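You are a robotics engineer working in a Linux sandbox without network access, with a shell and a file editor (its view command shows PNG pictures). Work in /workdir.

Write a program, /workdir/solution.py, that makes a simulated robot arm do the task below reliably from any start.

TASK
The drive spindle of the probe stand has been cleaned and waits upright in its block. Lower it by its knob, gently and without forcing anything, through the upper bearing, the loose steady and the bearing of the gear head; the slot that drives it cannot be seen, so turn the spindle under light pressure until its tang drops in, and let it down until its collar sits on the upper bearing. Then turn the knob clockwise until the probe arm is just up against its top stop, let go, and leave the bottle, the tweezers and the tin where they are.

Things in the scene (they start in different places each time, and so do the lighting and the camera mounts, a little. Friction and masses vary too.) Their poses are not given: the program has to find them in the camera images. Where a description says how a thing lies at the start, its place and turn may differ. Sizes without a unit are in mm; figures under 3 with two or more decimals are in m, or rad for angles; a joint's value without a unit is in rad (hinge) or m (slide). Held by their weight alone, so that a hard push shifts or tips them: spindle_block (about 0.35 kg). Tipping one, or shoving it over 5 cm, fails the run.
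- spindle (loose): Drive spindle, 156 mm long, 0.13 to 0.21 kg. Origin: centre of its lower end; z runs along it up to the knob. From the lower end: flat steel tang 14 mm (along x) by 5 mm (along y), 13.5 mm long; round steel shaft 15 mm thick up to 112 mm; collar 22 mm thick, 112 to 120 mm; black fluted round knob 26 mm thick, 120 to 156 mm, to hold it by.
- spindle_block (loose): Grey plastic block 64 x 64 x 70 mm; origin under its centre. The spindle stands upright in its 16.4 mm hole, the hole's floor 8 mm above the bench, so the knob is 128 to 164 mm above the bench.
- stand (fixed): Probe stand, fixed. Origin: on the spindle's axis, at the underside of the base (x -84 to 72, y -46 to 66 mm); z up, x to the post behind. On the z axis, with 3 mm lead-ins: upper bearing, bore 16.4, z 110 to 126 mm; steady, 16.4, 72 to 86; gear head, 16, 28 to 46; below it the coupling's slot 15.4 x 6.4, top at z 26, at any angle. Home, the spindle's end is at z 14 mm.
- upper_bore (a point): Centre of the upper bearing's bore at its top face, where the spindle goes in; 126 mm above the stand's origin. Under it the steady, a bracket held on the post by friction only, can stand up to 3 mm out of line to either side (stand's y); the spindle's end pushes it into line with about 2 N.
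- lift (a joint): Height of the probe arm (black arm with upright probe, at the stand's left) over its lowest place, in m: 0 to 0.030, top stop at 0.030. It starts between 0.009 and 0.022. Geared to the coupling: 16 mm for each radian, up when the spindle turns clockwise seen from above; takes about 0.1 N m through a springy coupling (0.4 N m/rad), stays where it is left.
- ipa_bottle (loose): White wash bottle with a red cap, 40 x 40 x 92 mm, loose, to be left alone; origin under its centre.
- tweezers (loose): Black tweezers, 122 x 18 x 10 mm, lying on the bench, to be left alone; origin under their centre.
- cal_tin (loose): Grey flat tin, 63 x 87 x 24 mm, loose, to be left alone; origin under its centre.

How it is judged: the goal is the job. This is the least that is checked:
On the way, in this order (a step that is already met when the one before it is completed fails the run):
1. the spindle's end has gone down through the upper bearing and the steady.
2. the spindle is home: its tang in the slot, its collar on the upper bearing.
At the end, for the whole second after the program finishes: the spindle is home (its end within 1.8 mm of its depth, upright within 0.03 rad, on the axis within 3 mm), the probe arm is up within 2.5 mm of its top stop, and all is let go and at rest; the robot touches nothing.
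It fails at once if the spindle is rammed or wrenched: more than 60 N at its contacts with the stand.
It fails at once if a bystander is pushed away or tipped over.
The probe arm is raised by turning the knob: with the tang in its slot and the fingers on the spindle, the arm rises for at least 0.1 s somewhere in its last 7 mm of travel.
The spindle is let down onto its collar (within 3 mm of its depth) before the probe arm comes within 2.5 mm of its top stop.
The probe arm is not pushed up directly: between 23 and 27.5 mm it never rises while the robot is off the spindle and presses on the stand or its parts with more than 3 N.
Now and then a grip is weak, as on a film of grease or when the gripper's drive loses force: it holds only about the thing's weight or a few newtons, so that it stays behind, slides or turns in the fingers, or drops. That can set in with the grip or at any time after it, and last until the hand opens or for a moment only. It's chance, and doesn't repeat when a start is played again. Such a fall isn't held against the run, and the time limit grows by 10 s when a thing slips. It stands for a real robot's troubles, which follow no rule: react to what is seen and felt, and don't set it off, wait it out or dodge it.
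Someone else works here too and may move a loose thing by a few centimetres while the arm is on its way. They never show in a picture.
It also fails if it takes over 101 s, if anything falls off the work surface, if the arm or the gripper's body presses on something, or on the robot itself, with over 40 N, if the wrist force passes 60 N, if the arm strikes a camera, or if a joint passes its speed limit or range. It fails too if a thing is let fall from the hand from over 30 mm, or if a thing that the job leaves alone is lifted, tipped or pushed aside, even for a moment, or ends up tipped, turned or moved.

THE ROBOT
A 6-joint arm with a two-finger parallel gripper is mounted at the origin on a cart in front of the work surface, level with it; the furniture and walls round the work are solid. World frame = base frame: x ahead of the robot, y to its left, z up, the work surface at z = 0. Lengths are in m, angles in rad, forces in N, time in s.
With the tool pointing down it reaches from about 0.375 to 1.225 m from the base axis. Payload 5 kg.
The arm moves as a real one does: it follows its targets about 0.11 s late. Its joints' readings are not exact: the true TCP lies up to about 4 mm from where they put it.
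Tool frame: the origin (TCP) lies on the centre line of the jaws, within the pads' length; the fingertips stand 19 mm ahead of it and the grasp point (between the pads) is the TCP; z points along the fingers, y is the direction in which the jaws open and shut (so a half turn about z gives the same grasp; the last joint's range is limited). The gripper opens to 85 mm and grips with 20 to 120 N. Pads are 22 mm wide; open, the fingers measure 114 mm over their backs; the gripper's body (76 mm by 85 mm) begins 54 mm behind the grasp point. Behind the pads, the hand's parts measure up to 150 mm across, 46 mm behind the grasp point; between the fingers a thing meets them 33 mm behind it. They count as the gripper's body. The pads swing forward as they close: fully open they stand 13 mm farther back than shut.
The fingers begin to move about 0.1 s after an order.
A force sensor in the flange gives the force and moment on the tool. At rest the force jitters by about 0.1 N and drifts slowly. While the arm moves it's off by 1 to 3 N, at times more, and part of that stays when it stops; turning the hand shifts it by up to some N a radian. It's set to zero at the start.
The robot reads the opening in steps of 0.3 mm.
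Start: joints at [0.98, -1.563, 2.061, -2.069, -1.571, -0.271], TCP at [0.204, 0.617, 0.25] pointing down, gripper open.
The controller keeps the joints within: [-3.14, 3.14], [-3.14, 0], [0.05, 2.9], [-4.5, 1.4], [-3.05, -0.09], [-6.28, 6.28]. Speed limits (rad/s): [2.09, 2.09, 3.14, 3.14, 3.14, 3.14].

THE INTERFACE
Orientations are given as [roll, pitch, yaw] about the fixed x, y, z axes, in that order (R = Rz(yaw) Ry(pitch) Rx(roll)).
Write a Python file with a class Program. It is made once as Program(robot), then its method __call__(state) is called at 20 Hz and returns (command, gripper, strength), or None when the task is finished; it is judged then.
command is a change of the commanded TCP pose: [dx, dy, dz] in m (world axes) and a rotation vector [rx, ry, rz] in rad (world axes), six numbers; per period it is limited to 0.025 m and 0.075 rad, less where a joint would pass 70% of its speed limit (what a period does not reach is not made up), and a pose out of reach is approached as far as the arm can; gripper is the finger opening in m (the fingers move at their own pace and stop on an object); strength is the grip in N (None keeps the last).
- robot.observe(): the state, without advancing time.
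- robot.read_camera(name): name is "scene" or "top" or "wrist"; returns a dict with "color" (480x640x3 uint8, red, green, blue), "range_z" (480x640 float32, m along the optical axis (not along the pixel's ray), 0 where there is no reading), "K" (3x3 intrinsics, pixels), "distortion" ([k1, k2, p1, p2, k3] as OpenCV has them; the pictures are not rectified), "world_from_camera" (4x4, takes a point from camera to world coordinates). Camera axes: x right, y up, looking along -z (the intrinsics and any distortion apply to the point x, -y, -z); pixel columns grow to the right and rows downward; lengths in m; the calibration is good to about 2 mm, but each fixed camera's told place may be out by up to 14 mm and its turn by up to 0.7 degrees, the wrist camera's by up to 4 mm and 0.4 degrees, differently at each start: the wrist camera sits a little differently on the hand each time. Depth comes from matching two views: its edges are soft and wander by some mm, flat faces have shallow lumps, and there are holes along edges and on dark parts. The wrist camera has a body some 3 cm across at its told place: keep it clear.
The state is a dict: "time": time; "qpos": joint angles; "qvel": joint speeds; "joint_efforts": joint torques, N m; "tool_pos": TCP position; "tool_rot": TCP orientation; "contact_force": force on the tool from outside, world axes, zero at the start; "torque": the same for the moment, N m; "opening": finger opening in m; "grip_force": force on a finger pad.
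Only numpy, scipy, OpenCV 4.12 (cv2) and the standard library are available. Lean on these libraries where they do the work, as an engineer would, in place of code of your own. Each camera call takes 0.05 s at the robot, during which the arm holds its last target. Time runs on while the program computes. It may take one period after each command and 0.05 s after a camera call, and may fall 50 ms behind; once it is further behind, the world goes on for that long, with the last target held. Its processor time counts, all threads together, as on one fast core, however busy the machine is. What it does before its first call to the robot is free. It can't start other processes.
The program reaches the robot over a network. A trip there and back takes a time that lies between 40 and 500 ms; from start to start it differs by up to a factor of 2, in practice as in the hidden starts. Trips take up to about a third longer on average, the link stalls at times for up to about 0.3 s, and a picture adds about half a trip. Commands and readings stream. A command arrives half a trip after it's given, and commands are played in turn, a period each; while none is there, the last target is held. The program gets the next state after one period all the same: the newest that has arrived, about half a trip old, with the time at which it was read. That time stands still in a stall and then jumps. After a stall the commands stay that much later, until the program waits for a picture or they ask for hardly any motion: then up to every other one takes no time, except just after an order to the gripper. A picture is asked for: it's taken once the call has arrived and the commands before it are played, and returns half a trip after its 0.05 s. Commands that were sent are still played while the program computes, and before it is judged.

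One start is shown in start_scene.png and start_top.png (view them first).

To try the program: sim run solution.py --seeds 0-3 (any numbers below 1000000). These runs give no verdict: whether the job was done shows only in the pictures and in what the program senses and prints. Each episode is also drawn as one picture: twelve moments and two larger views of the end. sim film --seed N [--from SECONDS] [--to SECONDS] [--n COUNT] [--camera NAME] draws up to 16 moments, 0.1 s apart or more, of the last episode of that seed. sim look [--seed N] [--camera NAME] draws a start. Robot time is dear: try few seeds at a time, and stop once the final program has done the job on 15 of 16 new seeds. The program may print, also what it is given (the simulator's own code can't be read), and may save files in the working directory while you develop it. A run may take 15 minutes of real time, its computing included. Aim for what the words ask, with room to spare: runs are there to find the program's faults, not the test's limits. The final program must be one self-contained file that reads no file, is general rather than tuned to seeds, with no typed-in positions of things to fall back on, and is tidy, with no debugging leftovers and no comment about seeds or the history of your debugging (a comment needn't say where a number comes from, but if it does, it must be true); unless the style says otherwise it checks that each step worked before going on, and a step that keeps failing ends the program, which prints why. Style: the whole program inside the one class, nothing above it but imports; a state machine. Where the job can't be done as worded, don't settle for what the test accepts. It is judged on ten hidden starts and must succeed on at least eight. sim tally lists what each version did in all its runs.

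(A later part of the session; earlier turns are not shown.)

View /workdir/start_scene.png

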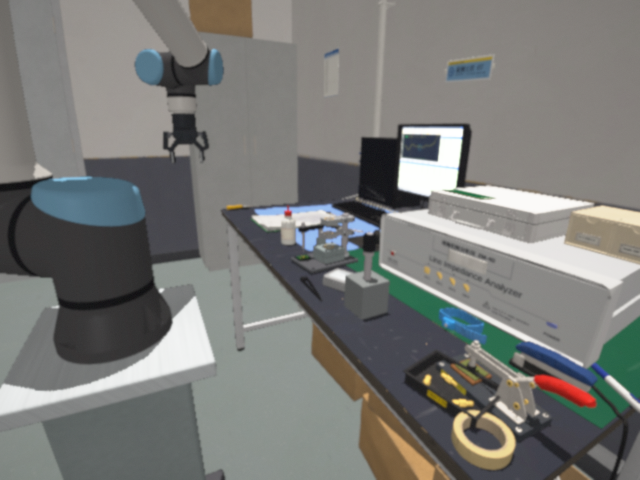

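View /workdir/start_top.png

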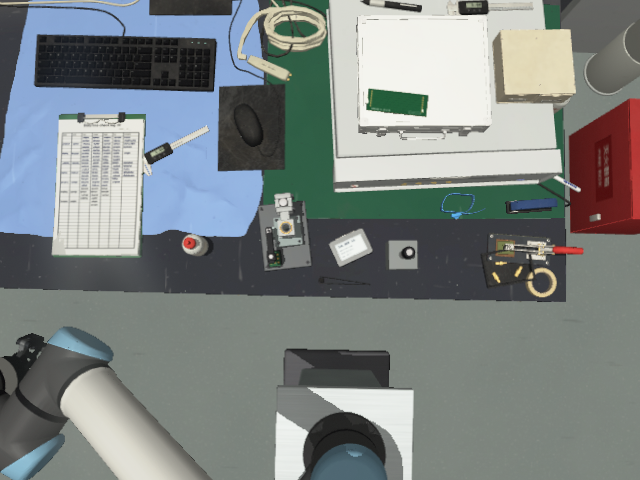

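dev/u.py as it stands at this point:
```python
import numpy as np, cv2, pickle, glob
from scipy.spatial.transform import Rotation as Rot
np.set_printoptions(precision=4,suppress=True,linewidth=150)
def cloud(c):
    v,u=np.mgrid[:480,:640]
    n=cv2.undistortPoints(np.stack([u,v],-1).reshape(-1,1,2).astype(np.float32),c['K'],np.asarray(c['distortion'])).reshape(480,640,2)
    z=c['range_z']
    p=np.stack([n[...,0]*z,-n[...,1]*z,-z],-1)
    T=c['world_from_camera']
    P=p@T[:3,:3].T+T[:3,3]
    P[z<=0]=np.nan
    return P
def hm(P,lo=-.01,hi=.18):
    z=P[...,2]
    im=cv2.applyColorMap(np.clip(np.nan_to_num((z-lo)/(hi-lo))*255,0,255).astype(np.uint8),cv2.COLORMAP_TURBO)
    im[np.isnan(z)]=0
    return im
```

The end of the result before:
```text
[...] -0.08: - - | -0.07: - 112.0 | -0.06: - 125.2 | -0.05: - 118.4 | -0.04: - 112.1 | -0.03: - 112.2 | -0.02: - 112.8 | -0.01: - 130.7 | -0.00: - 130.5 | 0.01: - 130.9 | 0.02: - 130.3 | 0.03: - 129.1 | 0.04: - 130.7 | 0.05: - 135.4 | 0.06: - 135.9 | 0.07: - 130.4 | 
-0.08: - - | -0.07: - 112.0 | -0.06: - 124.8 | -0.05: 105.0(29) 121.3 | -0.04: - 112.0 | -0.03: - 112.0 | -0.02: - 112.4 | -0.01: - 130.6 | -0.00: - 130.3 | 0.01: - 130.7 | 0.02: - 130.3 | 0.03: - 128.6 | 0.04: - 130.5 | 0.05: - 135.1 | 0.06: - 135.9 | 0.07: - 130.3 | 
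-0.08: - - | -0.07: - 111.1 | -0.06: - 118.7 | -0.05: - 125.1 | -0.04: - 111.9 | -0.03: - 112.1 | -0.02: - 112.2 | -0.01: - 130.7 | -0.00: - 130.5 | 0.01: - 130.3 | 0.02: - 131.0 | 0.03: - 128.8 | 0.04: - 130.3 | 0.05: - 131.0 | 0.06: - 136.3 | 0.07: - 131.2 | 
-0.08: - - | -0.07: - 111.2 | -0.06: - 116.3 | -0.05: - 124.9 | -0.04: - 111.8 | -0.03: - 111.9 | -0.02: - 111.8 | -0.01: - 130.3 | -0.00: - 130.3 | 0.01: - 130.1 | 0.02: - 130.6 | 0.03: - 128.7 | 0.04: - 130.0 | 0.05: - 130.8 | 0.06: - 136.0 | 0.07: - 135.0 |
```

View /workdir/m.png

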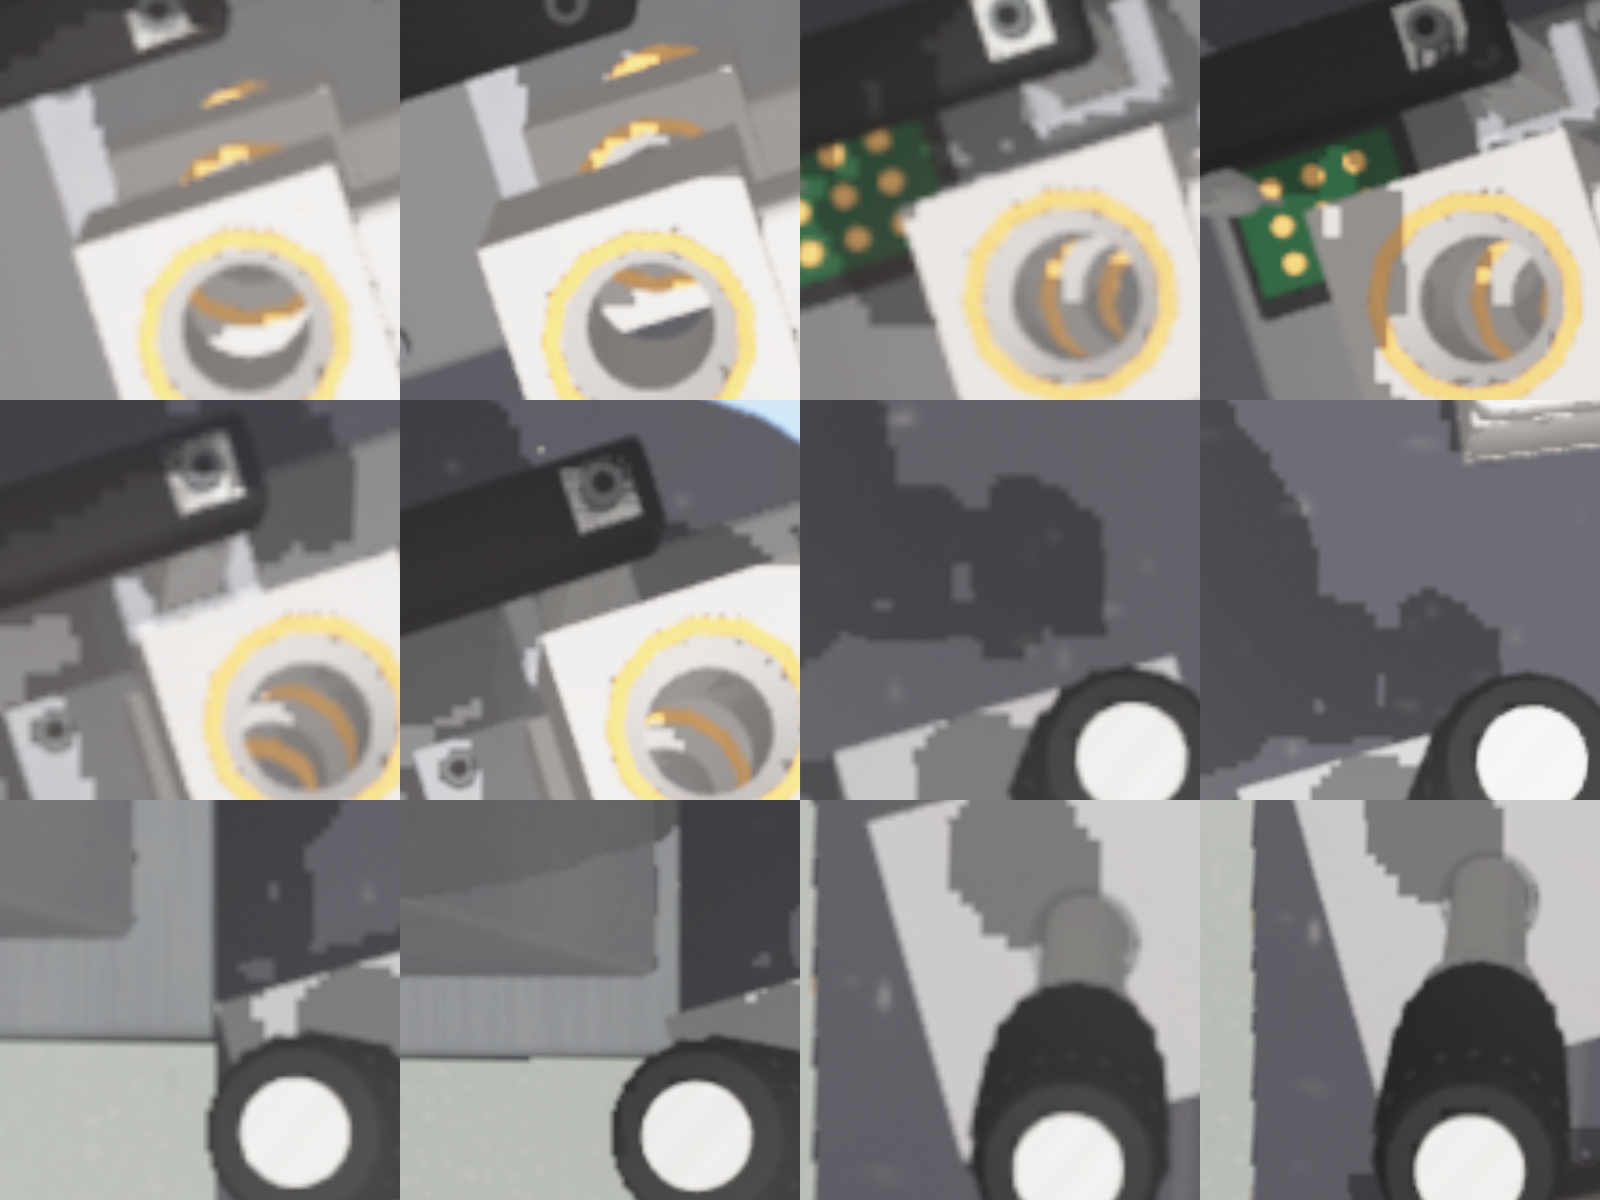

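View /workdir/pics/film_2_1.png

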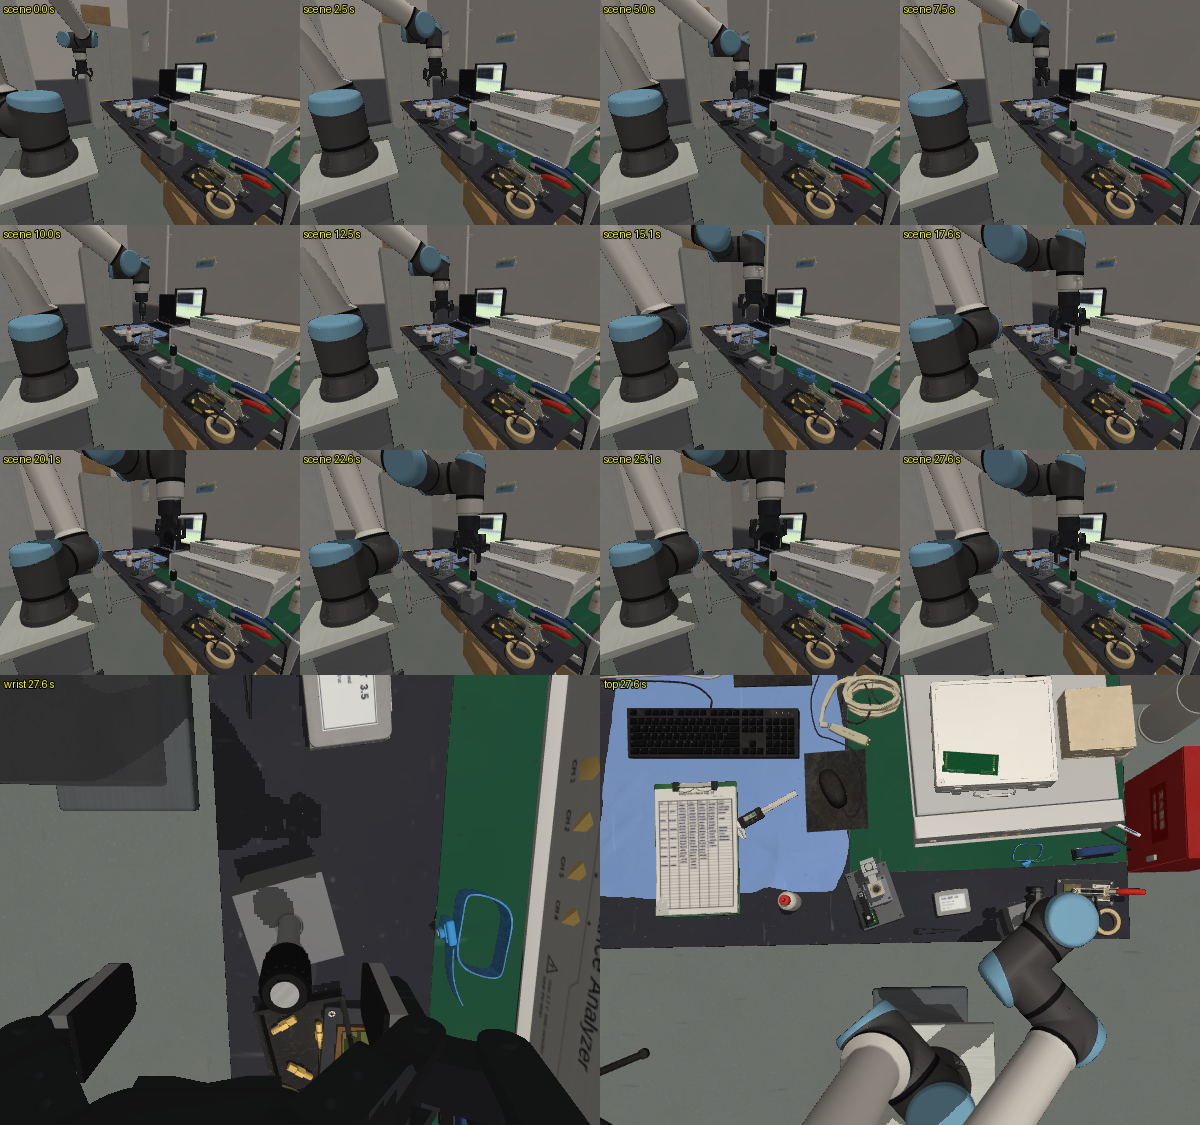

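```bash
cd /workdir/dev; cat > vis.py <<'E'
import cv2
import numpy as np
from scipy.optimize import least_squares
from scipy.spatial.transform import Rotation


class Vis:
    BORE_HEIGHT = 0.126
    KNOB_HEIGHT = 0.164
    BLOCK_HEIGHT = 0.070
    RING_RADIUS = 0.0122
    CAP_RADIUS = 0.007

    @staticmethod
    def rays(pic, pixels):
        """World directions through the pixels, scaled to 1 m along the optical axis."""
        flat = cv2.undistortPoints(np.asarray(pixels, np.float32).reshape(-1, 1, 2), pic["K"],
                                   np.asarray(pic["distortion"], float)).reshape(-1, 2)
        local = np.column_stack([flat[:, 0], -flat[:, 1], -np.ones(len(flat))])
        return local @ pic["world_from_camera"][:3, :3].T

    def cloud(self, pic, stride=2):
        """World points of the depth picture."""
        rows, cols = np.nonzero(pic["range_z"][::stride, ::stride] > 0)
        rows, cols = rows * stride, cols * stride
        rays = self.rays(pic, np.column_stack([cols, rows]))
        return pic["world_from_camera"][:3, 3] + rays * pic["range_z"][rows, cols, None]

    @staticmethod
    def colours(pic, points):
        """Colours that the picture shows at a (rows, columns, 3) array of world points."""
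        pose = pic["world_from_camera"]
        local = (points - pose[:3, 3]) @ pose[:3, :3]
        flat = local[..., :2] * [1, -1] / -local[..., 2:]
        k1, k2 = pic["distortion"][:2]
        r2 = (flat ** 2).sum(-1, keepdims=True)
        pixels = flat * (1 + k1 * r2 + k2 * r2 ** 2) * np.diag(pic["K"])[:2] + pic["K"][:2, 2]
        return cv2.remap(pic["color"], pixels.astype(np.float32), None, cv2.INTER_LINEAR).astype(np.float32)

    @staticmethod
    def brass(rgb):
        return np.clip((np.minimum(rgb[..., 0], 1.3 * rgb[..., 1]) - rgb[..., 2]) / (rgb[..., 0] + 30), 0, 0.4)

    def match_ring(self, pic, centre, half, cell):
        """Best match of the brass ring on the level square round centre: (point, score)."""
        ticks = np.arange(-half, half, cell)
        grid = centre + np.stack([*np.meshgrid(ticks, ticks), np.zeros((len(ticks),) * 2)], -1)
        n = int(0.017 / cell)
        radius = np.hypot(*np.mgrid[-n:n + 1, -n:n + 1]) * cell
        ring = np.exp(-((radius - self.RING_RADIUS) / max(0.0012, 1.5 * cell)) ** 2).astype(np.float32)
        score = cv2.matchTemplate(self.brass(self.colours(pic, grid)), ring, cv2.TM_CCOEFF_NORMED)
        row, col = np.unravel_index(score.argmax(), score.shape)
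        return grid[row + n, col + n], score[row, col]

    def survey_picture(self, pic):
        """Rough places of the bore and of the knob's top in the top picture (None if not seen)."""
        points = self.cloud(pic, 1)
        bench = np.median(points[np.abs(points[:, 2]) < 0.025, 2])
        height = points[:, 2] - bench
        cell, corner = 0.004, np.array([0.2, -0.8])
        index = ((points[:, :2] - corner) / cell).astype(int)
        tall = (height > 0.105) & (index >= 0).all(1) & (index < 400).all(1)
        mask = np.zeros((400, 400), np.uint8)
        mask[index[tall, 0], index[tall, 1]] = 1
        count, labels, stats, _ = cv2.connectedComponentsWithStats(mask)
        high, label = points[tall], labels[index[tall, 0], index[tall, 1]]
        bore, knob, best = None, None, 0.3
        for i in range(1, count):
            size = stats[i, 2:4].max() * cell
            if stats[i, 4] < 15 or size > 0.18:
                continue
            blob = high[label == i]
            top = np.percentile(blob[:, 2], 85)
            centre = np.median(blob[blob[:, 2] > top - 0.01], axis=0)
            if size < 0.06 and abs(top - bench - self.KNOB_HEIGHT) < 0.018:
                near = np.linalg.norm(points[:, :2] - centre[:2], axis=1) < 0.035
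                if np.mean(np.abs(height[near] - self.BLOCK_HEIGHT) < 0.012) > 0.3:
                    knob = np.r_[centre[:2], self.KNOB_HEIGHT]
            elif size > 0.06 and abs(top - bench - self.BORE_HEIGHT) < 0.018:
                point, score = self.match_ring(pic, centre, 0.08, 0.001)
                if score > best:
                    bore, best = np.r_[point[:2], self.BORE_HEIGHT], score
        self.dbg=best
        return bore, knob

    def find_bore(self, pic, points, guess):
        """Centre of the brass ring on the upper bearing in a wrist picture, or None."""
        near = points[(np.linalg.norm(points[:, :2] - guess[:2], axis=1) < 0.05)
                      & (np.abs(points[:, 2] - guess[2]) < 0.012)]
        if len(near) < 100:
            return None
        centre, score = self.match_ring(pic, np.r_[guess[:2], np.median(near[:, 2])], 0.06, 0.0005)
        radius = np.linalg.norm(near[:, :2] - centre[:2], axis=1)
        face = near[(radius > 0.012) & (radius < 0.016), 2]
        if score < 0.4 or len(face) < 30:
            return None
        centre[2] = np.median(face)
        angles = np.linspace(0, 2 * np.pi, 72, endpoint=False)
        spokes = np.column_stack([np.cos(angles), np.sin(angles), 0 * angles])
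        radii = self.RING_RADIUS + np.linspace(-0.0022, 0.0022, 31)
        for _ in range(2):
            weight = self.brass(self.colours(pic, centre + spokes[:, None] * radii[:, None]))
            seen = weight.max(1) > 0.08
            if seen.sum() < 30:
                return None
            weight = np.maximum(weight - 0.4 * weight.max(1, keepdims=True), 0)[seen]
            rim = centre[:2] + spokes[seen, :2] * (weight @ radii / weight.sum(1))[:, None]
            centre[:2], size, _ = self.fit_circle(rim)
        self.dbg=(score,size,_)
        return centre

    @staticmethod
    def fit_circle(rim):
        """Centre, radius and typical misfit of a circle through 2D points."""
        mean = rim.mean(0)
        fit = least_squares(lambda c: np.linalg.norm(rim - c[:2], axis=1) - c[2],
                            np.r_[mean, np.linalg.norm(rim - mean, axis=1).mean()],
                            loss="soft_l1", f_scale=0.0002, x_scale=0.001, gtol=None)
        return fit.x[:2], fit.x[2], np.mean(np.abs(fit.fun))

    def find_cap(self, pic, guess, reach):
        """Centre of the level, pale cap on the black knob nearest to guess, or None."""
        grey = cv2.cvtColor(pic["color"], cv2.COLOR_RGB2GRAY)
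        eye = pic["world_from_camera"][:3, 3]
        found = []
        for level in (170, 130, 95, 70, 50):
            for contour in cv2.findContours((grey > level).astype(np.uint8), cv2.RETR_LIST, cv2.CHAIN_APPROX_NONE)[0]:
                if not 35 < len(contour) < 220:
                    continue
                (u, v), radius = cv2.minEnclosingCircle(contour)
                if cv2.contourArea(contour) < 0.65 * np.pi * radius ** 2:
                    continue
                n = int(0.45 * radius)
                patch = pic["range_z"][max(int(v) - n, 0):int(v) + n + 1, max(int(u) - n, 0):int(u) + n + 1]
                if np.mean(patch > 0) < 0.3:
                    continue
                centre = eye + self.rays(pic, [u, v])[0] * np.median(patch[patch > 0])
                if np.linalg.norm(centre - guess) < reach:
                    found.append(self.fit_cap(pic, centre))
        found = [centre for centre in found if centre is not None]
        return min(found, key=lambda c: np.linalg.norm(c - guess), default=None)

    def fit_cap(self, pic, centre):
        """Refined centre of a cap-sized pale disc in a dark surround, or None if it is no such disc."""
        angles = np.linspace(0, 2 * np.pi, 48, endpoint=False)
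        spokes = np.column_stack([np.cos(angles), np.sin(angles), 0 * angles])
        radii = np.linspace(0.005, 0.0095, 46)
        grey = self.colours(pic, centre + spokes[:, None] * radii[:, None]).mean(-1)
        inner, outer = grey[:, :6].mean(1), grey[:, -6:].mean(1)
        seen = inner > 1.6 * outer + 10
        if seen.mean() < 0.7:
            return None
        edge = radii[0] + (radii[1] - radii[0]) * ((grey > (inner + outer)[:, None] / 2).sum(1) - 0.5)
        middle, radius, misfit = self.fit_circle((centre[:2] + spokes[:, :2] * edge[:, None])[seen])
        if abs(radius - self.CAP_RADIUS) > 0.0008 or misfit > 0.0003:
            return None
        self.dbg=(radius,misfit)
        return np.r_[middle, centre[2]]
E
cat > a2.py <<'E'
from u import *
from vis import Vis
import time
V=Vis()
d=pickle.load(open(glob.glob('e0_*')[0],'rb'))
t=time.process_time();print(V.survey_picture(d['top']),V.dbg,time.process_time()-t)
pics,log=pickle.load(open('e1.pkl','rb'))
for t,c,st,p,y in pics:
    t0=time.process_time()
    if t=='b':
        P=V.cloud(c);b=V.find_bore(c,P,np.r_[p[:2],.126])
        q=P-b;r=np.hypot(q[:,0],q[:,1]);m=(abs(q[:,2])<.003)&(r>.03)&(r<.075);e=q[m,:2].mean(0);e/=np.linalg.norm(e)
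        x=q[:,:2]@e;yy=q[:,:2]@[-e[1],e[0]];m=(yy>.022)&(yy<.06)&(x>-.045)&(x<-.015)&(q[:,2]>-.045)
        print(np.arctan2(e[1],e[0]),np.percentile(yy[m],[5,50,95]),np.percentile(q[m,2],[5,50,95]),m.sum())
    else: b=V.find_cap(c,np.r_[p[:2],.164],.08)
    print(t,y,b,V.dbg,time.process_time()-t0)
for st,p,y in log[::6]: print('%.2f'%st['time'],'%.2f'%st['tool_rot'][2],st['tool_pos']-p,st['contact_force'],st['torque'])
E
OMP_NUM_THREADS=1 python3 a2.py
```

```text
(array([0.4825, 0.1499, 0.126 ]), array([ 0.412 , -0.2087,  0.164 ])) 0.884689 0.2604212429999999
0.3402007943140707 [0.0306 0.0428 0.0461] [-0.0183  0.1654  0.192 ] 3485
b 1.5707963267948966 [0.4855 0.1353 0.1305] (np.float32(0.8610797), np.float64(0.012062250910314399), np.float64(0.00010651084851473078)) 0.0875562969999999
0.37268434257998084 [0.0317 0.044  0.0477] [-0.0192  0.0907  0.1218] 3767
b 1.5707963267948966 [0.4862 0.1352 0.1304] (np.float32(0.90082526), np.float64(0.012102056502351789), np.float64(0.00010409613351594518)) 0.08495146800000009
0.3082712002123334 [0.0327 0.0382 0.046 ] [-0.0277 -0.019  -0.0177] 225
b 0.0 [0.4889 0.14   0.1305] (np.float32(0.8223676), np.float64(0.01209745933403032), np.float64(9.377723796323372e-05)) 0.051315942999999864
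0.30205122042087107 [0.0325 0.0378 0.045 ] [-0.0277 -0.0191 -0.018 ] 374
b 0.0 [0.4895 0.1397 0.1304] (np.float32(0.85173744), np.float64(0.012153110451141622), np.float64(9.505821056306198e-05)) 0.05357665299999992
0.29673895922338267 [0.0232 0.036  0.046 ] [-0.0254 -0.0187  0.1826] 372
b -1.5707963267948966 [0.4936 0.1367 0.1307] (np.float32(0.79850537), np.float64(0.012078699794808375), np.float64(8.991260004433666e-05)) 0.052965093999999935
Traceback (most recent call last):
  File "/workdir/dev/a2.py", line 12, in <module>
    q=P-b;r=np.hypot(q[:,0],q[:,1]);m=(abs(q[:,2])<.003)&(r>.03)&(r<.075);e=q[m,:2].mean(0);e/=np.linalg.norm(e)
      ~^~
TypeError: unsupported operand type(s) for -: 'float' and 'NoneType'
```

```bash
cd /workdir/dev; python3 -c "
from u import *
from vis import Vis
V=Vis()
pics,log=pickle.load(open('e1.pkl','rb'))
t,c,st,p,y=pics[5];points=V.cloud(c);guess=np.r_[p[:2],.126]
near = points[(np.linalg.norm(points[:, :2] - guess[:2], axis=1) < 0.05)& (np.abs(points[:, 2] - guess[2]) < 0.012)]
print(np.median(near[:,2]),V.match_ring(c,np.r_[p[:2],np.median(near[:,2])],.06,.0005))
print(c['color'][247,218:232])
cv2.imwrite('../m.png',(V.brass(c['color'].astype(float))*600).astype(np.uint8))
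"
```

```text
0.12943170079960922 (array([0.518 , 0.1875, 0.1294]), np.float32(0.9642945))
[[242 240 239]
 [242 240 239]
 [244 237 221]
 [246 231 167]
 [247 228 142]
 [247 229 144]
 [247 232 148]
 [233 196 134]
 [193 184 177]
 [214 209 205]
 [214 208 205]
 [214 208 205]
 [214 208 205]
 [214 209 205]]
```

```bash
cd /workdir/dev; python3 - <<'E'
s=open('vis.py').read()
s=s.replace("""        score = cv2.matchTemplate(self.brass(self.colours(pic, grid)), ring, cv2.TM_CCOEFF_NORMED)
""","""        score = cv2.matchTemplate(self.brass(self.colours(pic, grid)), ring, cv2.TM_CCOEFF) / (ring.var() * ring.size)
""").replace("None, None, 0.3","None, None, 0.06").replace("score < 0.4","score < 0.08")
open('vis.py','w').write(s)
E
sed -i 's/&(q\[:,2\]>-.045)/\&(q[:,2]>-.045)\&(q[:,2]<.01)/' a2.py; OMP_NUM_THREADS=1 python3 a2.py
```

```text
(array([0.4825, 0.1499, 0.126 ]), array([ 0.412 , -0.2087,  0.164 ])) 0.3312896 0.22342765799999997
0.3402007943140707 [0.0338 0.0409 0.0463] [-0.029  -0.019  -0.0177] 225
b 1.5707963267948966 [0.4855 0.1353 0.1305] (np.float32(0.34740552), np.float64(0.012062250910314399), np.float64(0.00010651084851473078)) 0.07029575200000004
0.37268434257998084 [0.0352 0.0423 0.048 ] [-0.0279 -0.019  -0.0179] 424
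b 1.5707963267948966 [0.4862 0.1352 0.1304] (np.float32(0.3757741), np.float64(0.012102056502351789), np.float64(0.00010409613351594518)) 0.07511698300000003
0.3082712002123334 [0.0328 0.0382 0.0455] [-0.0279 -0.019  -0.0177] 221
b 0.0 [0.4889 0.14   0.1305] (np.float32(0.36153287), np.float64(0.01209745933403032), np.float64(9.377723796323372e-05)) 0.052087272999999934
0.30205122042087107 [0.0325 0.0379 0.045 ] [-0.0278 -0.0191 -0.018 ] 372
b 0.0 [0.4895 0.1397 0.1304] (np.float32(0.39322466), np.float64(0.012153110451141622), np.float64(9.505821056306198e-05)) 0.04457168899999986
0.29673895922338267 [0.0325 0.0377 0.0449] [-0.0281 -0.0195 -0.018 ] 234
b -1.5707963267948966 [0.4936 0.1367 0.1307] (np.float32(0.34226915), np.float64(0.012078699794808375), np.float64(8.991260004433666e-05)) 0.045135849999999866
0.25642954457279554 [0.031  0.036  0.0434] [-0.0291 -0.0193 -0.018 ] 418
b -1.5707963267948966 [0.4939 0.1363 0.1304] (np.float32(0.35530424), np.float64(0.012123580856868939), np.float64(0.00010382148022763559)) 0.04928257200000008
k -1.5707963267948966 [ 0.4263 -0.2228  0.1665] (np.float64(0.006970478305753913), np.float64(8.051280882817287e-05)) 0.06904846599999992
k -1.5707963267948966 [ 0.4263 -0.2234  0.1666] (np.float64(0.00693894234806041), np.float64(4.65705246364279e-05)) 0.07062490899999996
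k 0.0 [ 0.4218 -0.2195  0.1666] (np.float64(0.006912372928352259), np.float64(4.084113194680287e-05)) 0.06175370400000002
k 0.0 [ 0.4221 -0.22    0.1665] (np.float64(0.006898274557770783), np.float64(4.294941395452901e-05)) 0.07363938200000009
k 1.5707963267948966 [ 0.4185 -0.224   0.1666] (np.float64(0.00695975311075399), np.float64(5.4202417681020515e-05)) 0.06750051800000012
k 1.5707963267948966 [ 0.4187 -0.2243  0.1665] (np.float64(0.006901948002569581), np.float64(2.8041012290274438e-05)) 0.06243008700000008
0.00 1.25 [0. 0. 0.] [0. 0. 0.] [0.0051 0.0034 0.0019]
0.22 1.25 [-0.0071  0.012   0.    ] [0.0324 0.4684 0.0515] [0.0363 0.0128 0.0066]
0.53 1.26 [-0.0188  0.0318  0.    ] [-1.6896  2.2309  0.5963] [0.0632 0.0336 0.004 ]
0.82 1.29 [-0.0294  0.0498  0.0001] [-0.5623  0.966  -0.4342] [0.0561 0.0357 0.0072]
1.13 1.33 [-0.0352  0.0598  0.0001] [-1.1959  1.4995 -0.5501] [0.0526 0.0196 0.0039]
1.43 1.38 [-0.038   0.0648  0.0001] [ 3.5221  3.0137 -2.0083] [0.0288 0.0101 0.0097]
1.73 1.43 [-0.0367  0.0627  0.0001] [ 0.5846  2.2039 -0.751 ] [ 0.0172 -0.0007 -0.0042]
2.03 1.48 [-0.0315  0.0539  0.0001] [1.1115 2.3513 0.0001] [-0.0038 -0.0198 -0.0106]
2.33 1.52 [-0.023   0.0393  0.0001] [1.6595 1.2846 0.5974] [-0.0541 -0.0543 -0.0093]
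2.62 1.55 [-0.0135  0.0229  0.    ] [2.3251 2.1433 1.6136] [-0.0222 -0.035  -0.0137]
2.93 1.57 [-0.0014  0.0024  0.    ] [1.0073 1.7004 0.6103] [-0.0299 -0.0493 -0.008 ]
3.23 1.57 [-0. -0.  0.] [1.6495 2.1875 0.1151] [ 0.0332 -0.01   -0.0152]
3.81 1.57 [0.0001 0.     0.0291] [1.1293 2.3182 0.9319] [ 0.0283 -0.0067 -0.0057]
4.11 1.57 [ 0.0003 -0.      0.0309] [2.4783 2.1365 0.0762] [ 0.0321 -0.0122 -0.0199]
4.41 1.57 [-0.0002 -0.      0.0005] [1.1503 1.8511 0.6224] [ 0.0291 -0.0045 -0.0132]
4.97 1.57 [-0.     -0.     -0.0004] [1.3662 1.5494 0.263 ] [ 0.024  -0.0012 -0.0192]
5.28 1.55 [-0.    -0.    -0.005] [ 1.1585  1.6096 -0.4411] [ 0.0249 -0.011  -0.0081]
5.58 1.40 [-0.     -0.     -0.0099] [ 1.7627  0.9102 -0.4738] [ 0.0155 -0.0008 -0.0063]
5.88 1.13 [-0.     -0.     -0.0127] [-0.9273 -0.0101 -0.9242] [0.0106 0.0085 0.0084]
6.18 0.79 [ 0.    -0.    -0.013] [-2.8038 -0.9122 -0.0059] [0.0053 0.027  0.004 ]
6.48 0.45 [ 0.     -0.     -0.0107] [-5.0284 -1.5287 -1.2998] [ 0.0101  0.0336 -0.0108]
6.78 0.18 [ 0.     -0.     -0.0063] [-8.0669 -0.1967 -0.7691] [ 0.0161  0.0386 -0.0281]
7.08 0.03 [ 0.     -0.     -0.0013] [-8.1639 -0.0954  0.4567] [ 0.0125  0.056  -0.0405]
7.38 0.00 [0. 0. 0.] [-8.434  -0.011  -0.2612] [ 0.018   0.0483 -0.0415]
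7.96 0.00 [ 0.     -0.      0.0203] [-8.3185 -0.2278 -0.177 ] [ 0.0198  0.0428 -0.0436]
8.26 0.00 [ 0.0004 -0.      0.0389] [-8.7895 -0.5483  0.6014] [ 0.0098  0.039  -0.0495]
8.56 -0.00 [-0.0003 -0.      0.0013] [-8.531  -0.0572 -0.4925] [ 0.0231  0.0396 -0.0384]
9.13 0.00 [ 0.     -0.     -0.0001] [-8.4744  0.182   0.3057] [ 0.0135  0.0328 -0.0398]
9.43 -0.01 [-0.0001 -0.     -0.0042] [-8.2771  0.1877  0.2441] [ 0.0209  0.0443 -0.0415]
9.73 -0.14 [-0.    -0.    -0.009] [-8.6352  0.5065 -0.0354] [ 0.0283  0.0427 -0.0533]
10.03 -0.39 [-0.      0.     -0.0124] [-9.6397  1.574  -0.656 ] [ 0.0319  0.0533 -0.0811]
10.33 -0.72 [ 0.      0.     -0.0131] [-10.0953   3.2327  -0.7968] [ 0.0394  0.0571 -0.1196]
10.63 -1.07 [ 0.     -0.     -0.0113] [-10.9017   6.2188  -1.5807] [ 0.0549  0.0624 -0.1668]
10.93 -1.35 [ 0.      0.     -0.0075] [-10.4251   8.3917  -0.0961] [ 0.0767  0.0507 -0.1919]
11.22 -1.52 [ 0.     0.    -0.002] [-10.525    9.7841  -0.368 ] [ 0.0693  0.0498 -0.2014]
11.53 -1.57 [ 0. -0. -0.] [-10.0746   9.8207  -0.6221] [ 0.0729  0.0562 -0.2017]
12.11 -1.57 [-0.     -0.      0.0121] [-10.0925   9.4186  -0.4799] [ 0.0766  0.0441 -0.1988]
12.41 -1.57 [ 0.0004 -0.      0.0423] [-10.681    9.4035   2.4295] [ 0.0563  0.0569 -0.209 ]
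12.70 -1.57 [-0.0002 -0.      0.0037] [-10.5164   9.7387   0.577 ] [ 0.0602  0.0616 -0.2103]
13.01 -1.57 [-0. -0.  0.] [-10.3843   9.6933   0.3322] [ 0.0607  0.0595 -0.2102]
13.58 -1.57 [-0.0002 -0.     -0.0368] [-11.281    9.4489  -1.5785] [ 0.0689  0.062  -0.2133]
13.88 -1.57 [ 0.0003  0.0006 -0.0204] [-9.1779  8.5561  0.5583] [ 0.0744  0.0417 -0.2071]
14.18 -1.57 [ 0.0051  0.0254 -0.0001] [-8.308  10.3488  0.9872] [ 0.1583  0.0264 -0.1948]
14.47 -1.57 [0.0111 0.0557 0.    ] [-10.8716  12.3785  -0.559 ] [ 0.1174  0.044  -0.2103]
14.77 -1.57 [0.0153 0.0763 0.0001] [-9.2016 11.2074 -0.8541] [ 0.1271  0.0402 -0.212 ]
15.08 -1.57 [0.0144 0.071  0.    ] [-9.6026  9.5655  0.8336] [ 0.069   0.0503 -0.2075]
15.38 -1.57 [0.0112 0.0551 0.    ] [-8.3765  8.1504 -0.8676] [ 0.0253  0.0558 -0.2108]
15.68 -1.57 [0.0046 0.0224 0.    ] [-10.7757   9.0968  -1.2806] [-0.1958  0.095  -0.2162]
15.98 -1.57 [0.0003 0.0016 0.0001] [-10.2354   9.5401   0.1695] [-0.0003  0.0593 -0.2124]
16.55 -1.57 [ 0.    -0.     0.001] [-10.5958  10.449    0.0743] [ 0.0724  0.0434 -0.2074]
16.85 -1.57 [ 0.0001 -0.0001  0.03  ] [-9.7809 10.1366  0.6151] [ 0.0733  0.0466 -0.2122]
17.15 -1.57 [-0.      0.      0.0098] [-9.2203 10.8906 -0.7167] [ 0.0664  0.0463 -0.2135]
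17.45 -1.57 [-0.  0.  0.] [-10.0311  10.1187   0.5596] [ 0.0693  0.0448 -0.2022]
18.01 -1.57 [ 0.      0.     -0.0011] [-9.8447  9.9553  0.2479] [ 0.0648  0.0404 -0.2045]
18.30 -1.52 [-0.     0.    -0.005] [-9.8361 10.0092 -0.1474] [ 0.0677  0.0391 -0.2049]
18.61 -1.32 [-0.      0.     -0.0079] [-10.6952   9.0735  -0.3151] [ 0.0728  0.0442 -0.1858]
18.91 -1.02 [ 0.     -0.     -0.0094] [-10.8966   5.3708  -0.6831] [ 0.063   0.0454 -0.1602]
19.21 -0.67 [ 0.     -0.     -0.0089] [-11.3996   3.1487  -0.4209] [ 0.0479  0.0533 -0.1161]
19.51 -0.35 [ 0.     -0.     -0.0068] [-9.6787  2.2685 -0.288 ] [ 0.0424  0.0424 -0.0744]
19.81 -0.11 [ 0.     -0.     -0.0032] [-7.8416 -0.7145 -0.2586] [ 0.0299  0.0437 -0.0504]
20.11 -0.01 [ 0.     -0.     -0.0002] [-8.3844  0.2334 -0.5664] [ 0.0209  0.0438 -0.0389]
20.40 -0.00 [-0. -0.  0.] [-8.4594 -0.3875 -0.6152] [ 0.0261  0.042  -0.0392]
20.98 0.00 [ 0.0001 -0.0001  0.0259] [-8.0528 -0.1482  1.0524] [ 0.0249  0.0247 -0.0372]
21.28 0.00 [ 0.0001 -0.0001  0.0155] [-7.5196  0.0705 -0.8577] [ 0.0252  0.024  -0.0356]
21.58 -0.00 [-0.0001  0.0001  0.0001] [-7.9505  0.0748  0.4204] [ 0.0202  0.0162 -0.0336]
22.15 0.00 [ 0.     -0.     -0.0006] [-8.3205  0.1146  0.9556] [ 0.0192  0.0218 -0.041 ]
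22.45 0.04 [-0.      0.     -0.0043] [-7.7139 -0.3553  0.0647] [ 0.0092  0.0244 -0.0335]
22.75 0.21 [-0.      0.     -0.0075] [-6.232  -1.2624 -0.4346] [ 0.0197  0.0212 -0.0278]
23.05 0.50 [-0.      0.     -0.0093] [-4.7071 -0.7975 -1.4229] [0.0148 0.02   0.0035]
23.35 0.84 [ 0.     -0.     -0.0091] [-3.9264 -1.6135  0.2687] [0.0087 0.006  0.004 ]
23.65 1.17 [ 0.     -0.     -0.0072] [-1.9185 -0.1808 -0.2462] [ 0.0187 -0.0107  0.0023]
23.95 1.42 [ 0.     -0.     -0.0041] [ 1.1582  2.3071 -0.2284] [ 0.0245 -0.0139 -0.0097]
24.25 1.56 [ 0.     -0.     -0.0005] [1.9341 1.6784 0.4518] [ 0.0309 -0.0174 -0.0119]
24.55 1.57 [-0. -0. -0.] [ 1.8637  2.1388 -0.701 ] [ 0.0317 -0.0202 -0.0212]
25.12 1.57 [ 0.     -0.      0.0209] [1.729  2.1156 0.2778] [ 0.0333 -0.014  -0.0212]
25.42 1.57 [ 0.0001 -0.0001  0.0237] [1.0739 2.375  1.3287] [ 0.041  -0.0232 -0.0219]
25.73 1.57 [-0.0001  0.0001  0.0004] [2.1706 1.8745 0.1833] [ 0.036  -0.0252 -0.0242]
```

```bash
cd /workdir/dev; cat > e2body.py <<'E'

import pickle
class Program(Vis):
    def __init__(s, robot):
        s.r=robot; s.st=robot.observe()
        s.p=s.st['tool_pos'].copy(); s.R=Rotation.from_euler('xyz',s.st['tool_rot']); s.yaw=s.st['tool_rot'][2]
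        s.g=0.06; s.f=25; s.log=[]; s.pics=[]; s.tag='';s.e=np.zeros(3)
        s.gen=s.run()
    def step(s,p,yaw):
        R=Rotation.from_euler('xyz',[np.pi,0,yaw]); c=np.r_[p-s.p,(R*s.R.inv()).as_rotvec()]
        s.p=np.array(p);s.R=R;s.yaw=yaw
        return c
    def move(s,p,yaw,v=.3,w=1.2):
        p0,y0=s.p.copy(),s.yaw;p=np.array(p)
        n=int(max(np.linalg.norm(p-p0)/v*1.57,abs(yaw-y0)/w*1.57,.5)*20)+1
        for i in range(1,n+1):
            a=.5-.5*np.cos(np.pi*i/n)
            yield s.step(p0+a*(p-p0),y0+a*(yaw-y0))
    def wait(s,t):
        for i in range(int(t*20)): yield np.zeros(6)
    def rz(s,y=None): return Rotation.from_euler('z',s.yaw if y is None else y).as_matrix()
    def pic(s):
        yield from s.wait(.35)
        c=s.r.read_camera('wrist'); c['world_from_camera']=c['world_from_camera'].copy();c['world_from_camera'][:3,3]-=s.rz()@s.e
        s.pics.append((s.tag,c,s.r.observe(),s.p.copy(),s.yaw))
        return c
    def run(s):
        try: yield from s.run2()
        except Exception as e:
            import traceback;print(traceback.format_exc())
        pickle.dump((s.pics,s.log),open('/workdir/dev/e2.pkl','wb'))
    def run2(s):
        z=lambda h:np.array([0,0,h])
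        b,k=s.survey_picture(s.r.read_camera('top'));print(b,k)
        yield from s.move(b+z(.1),s.yaw)
        ms=[];Rs=[]
        for yaw in (1.25,-.35):
            yield from s.move(b+z(.06),yaw); c=yield from s.pic()
            b=s.find_bore(c,s.cloud(c),b);ms.append(b);Rs.append(s.rz())
        s.e=np.r_[np.linalg.solve((Rs[0]-Rs[1])[:2,:2],(ms[0]-ms[1])[:2]),0];b=ms[1]-Rs[1]@s.e
        print('bore',b,s.e)
        yield from s.move(b+z(.11),s.yaw)
        yield from s.move(k+z(.07),s.yaw);c=yield from s.pic();k=s.find_cap(c,k,.08);print(k)
        yield from s.move(k+z(.04),s.yaw);c=yield from s.pic();k=s.find_cap(c,k,.08);print(k)
        yield from s.move(k+z(-.016),s.yaw,.1);c=yield from s.pic();print(s.find_cap(c,k,.08))
        s.tag='close';s.g=0;yield from s.wait(1.5);c=yield from s.pic();print(s.find_cap(c,k,.08)-s.p)
        s.tag='lift';yield from s.move(s.p+z(.15),s.yaw,.1);c=yield from s.pic();print(s.find_cap(c,s.p,.08)-s.p)
        s.tag='carry';yield from s.move(b+z(.16),s.yaw,.2);c=yield from s.pic();h=s.find_cap(c,s.p,.08)-s.p;print(h)
        hl=s.rz().T@h
        at=lambda d,y=None:b+z(.156-d)-s.rz(y)@hl
        s.tag='ins'
        yield from s.move(at(-.004),s.yaw,.05); yield from s.wait(.5)
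        f0=s.st['contact_force'][2]
        d=-.004
        while d<.105 and s.st['contact_force'][2]-f0<7:
            d+=.05*(.01 if d<.096 else .001); yield s.step(at(d),s.yaw)
        print('touch',d)
        s.tag='hold';yield from s.wait(1)
        for i in range(2):
            d-=.0001; yield s.step(at(d),s.yaw); yield from s.wait(.5)
        s.tag='search'
        f1=s.st['contact_force'][2];y0=s.yaw
        while s.yaw<y0+3.4 and s.st['contact_force'][2]-f0>.3*(f1-f0):
            y=s.yaw+.015; yield s.step(at(d,y),y)
        s.tag='found';yield from s.wait(1);print(s.yaw)
        s.tag='seat'
        while d<.115 and s.st['contact_force'][2]-f0<7:
            d+=.05*(.003 if d<.110 else .001); yield s.step(at(d),s.yaw)
        print('seat',d);d-=.0005; yield s.step(at(d),s.yaw);c=yield from s.pic();print(s.find_cap(c,s.p,.08)-b)
        if d>.11:
          s.tag='turn';y0=s.yaw;t0=s.st['torque'][2]
          while s.yaw>y0-2.1 and abs(s.st['torque'][2]-t0)<.3:
            y=s.yaw-.015; yield s.step(at(d,y),y)
          c=yield from s.pic();s.tag='back'
          for i in range(30):
            y=s.yaw+.015; yield s.step(at(d,y),y)
        s.tag='open';s.g=.05;yield from s.wait(1)
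        yield from s.move(s.p+z(.05),s.yaw,.1);c=yield from s.pic();print(s.find_cap(c,s.p,.08)-b)
    def __call__(s,st):
        s.st=st; s.log.append((st,s.p.copy(),s.yaw,s.tag))
        c=next(s.gen,None)
        return None if c is None else (c,s.g,s.f)
E
cat vis.py e2body.py > e2.py; cd ..; sim run dev/e2.py --seeds 2; cd dev; python3 -c "
from u import *
pics,log=pickle.load(open('e2.pkl','rb'))
for i,(st,p,y,t) in enumerate(log):
  if t and i%(2 if t in('close','hold','found') else 4)==0: print(t,'%.2f y%.2f %.2f z%.2f'%(st['time'],y,st['tool_rot'][2],p[2]*1e3),np.round((st['tool_pos']-p)*1e3,2),np.round(st['contact_force'],1),np.round(st['torque'],3),'%.1f %.1f'%(st['opening']*1e3,st['grip_force']))
im=[c['color'][...,::-1] for t,c,*_ in pics[4:]];im+=[0*im[0]]*9
cv2.imwrite('../m.png',np.vstack([np.hstack(im[i:i+3]) for i in (0,3,6)]))
"
```

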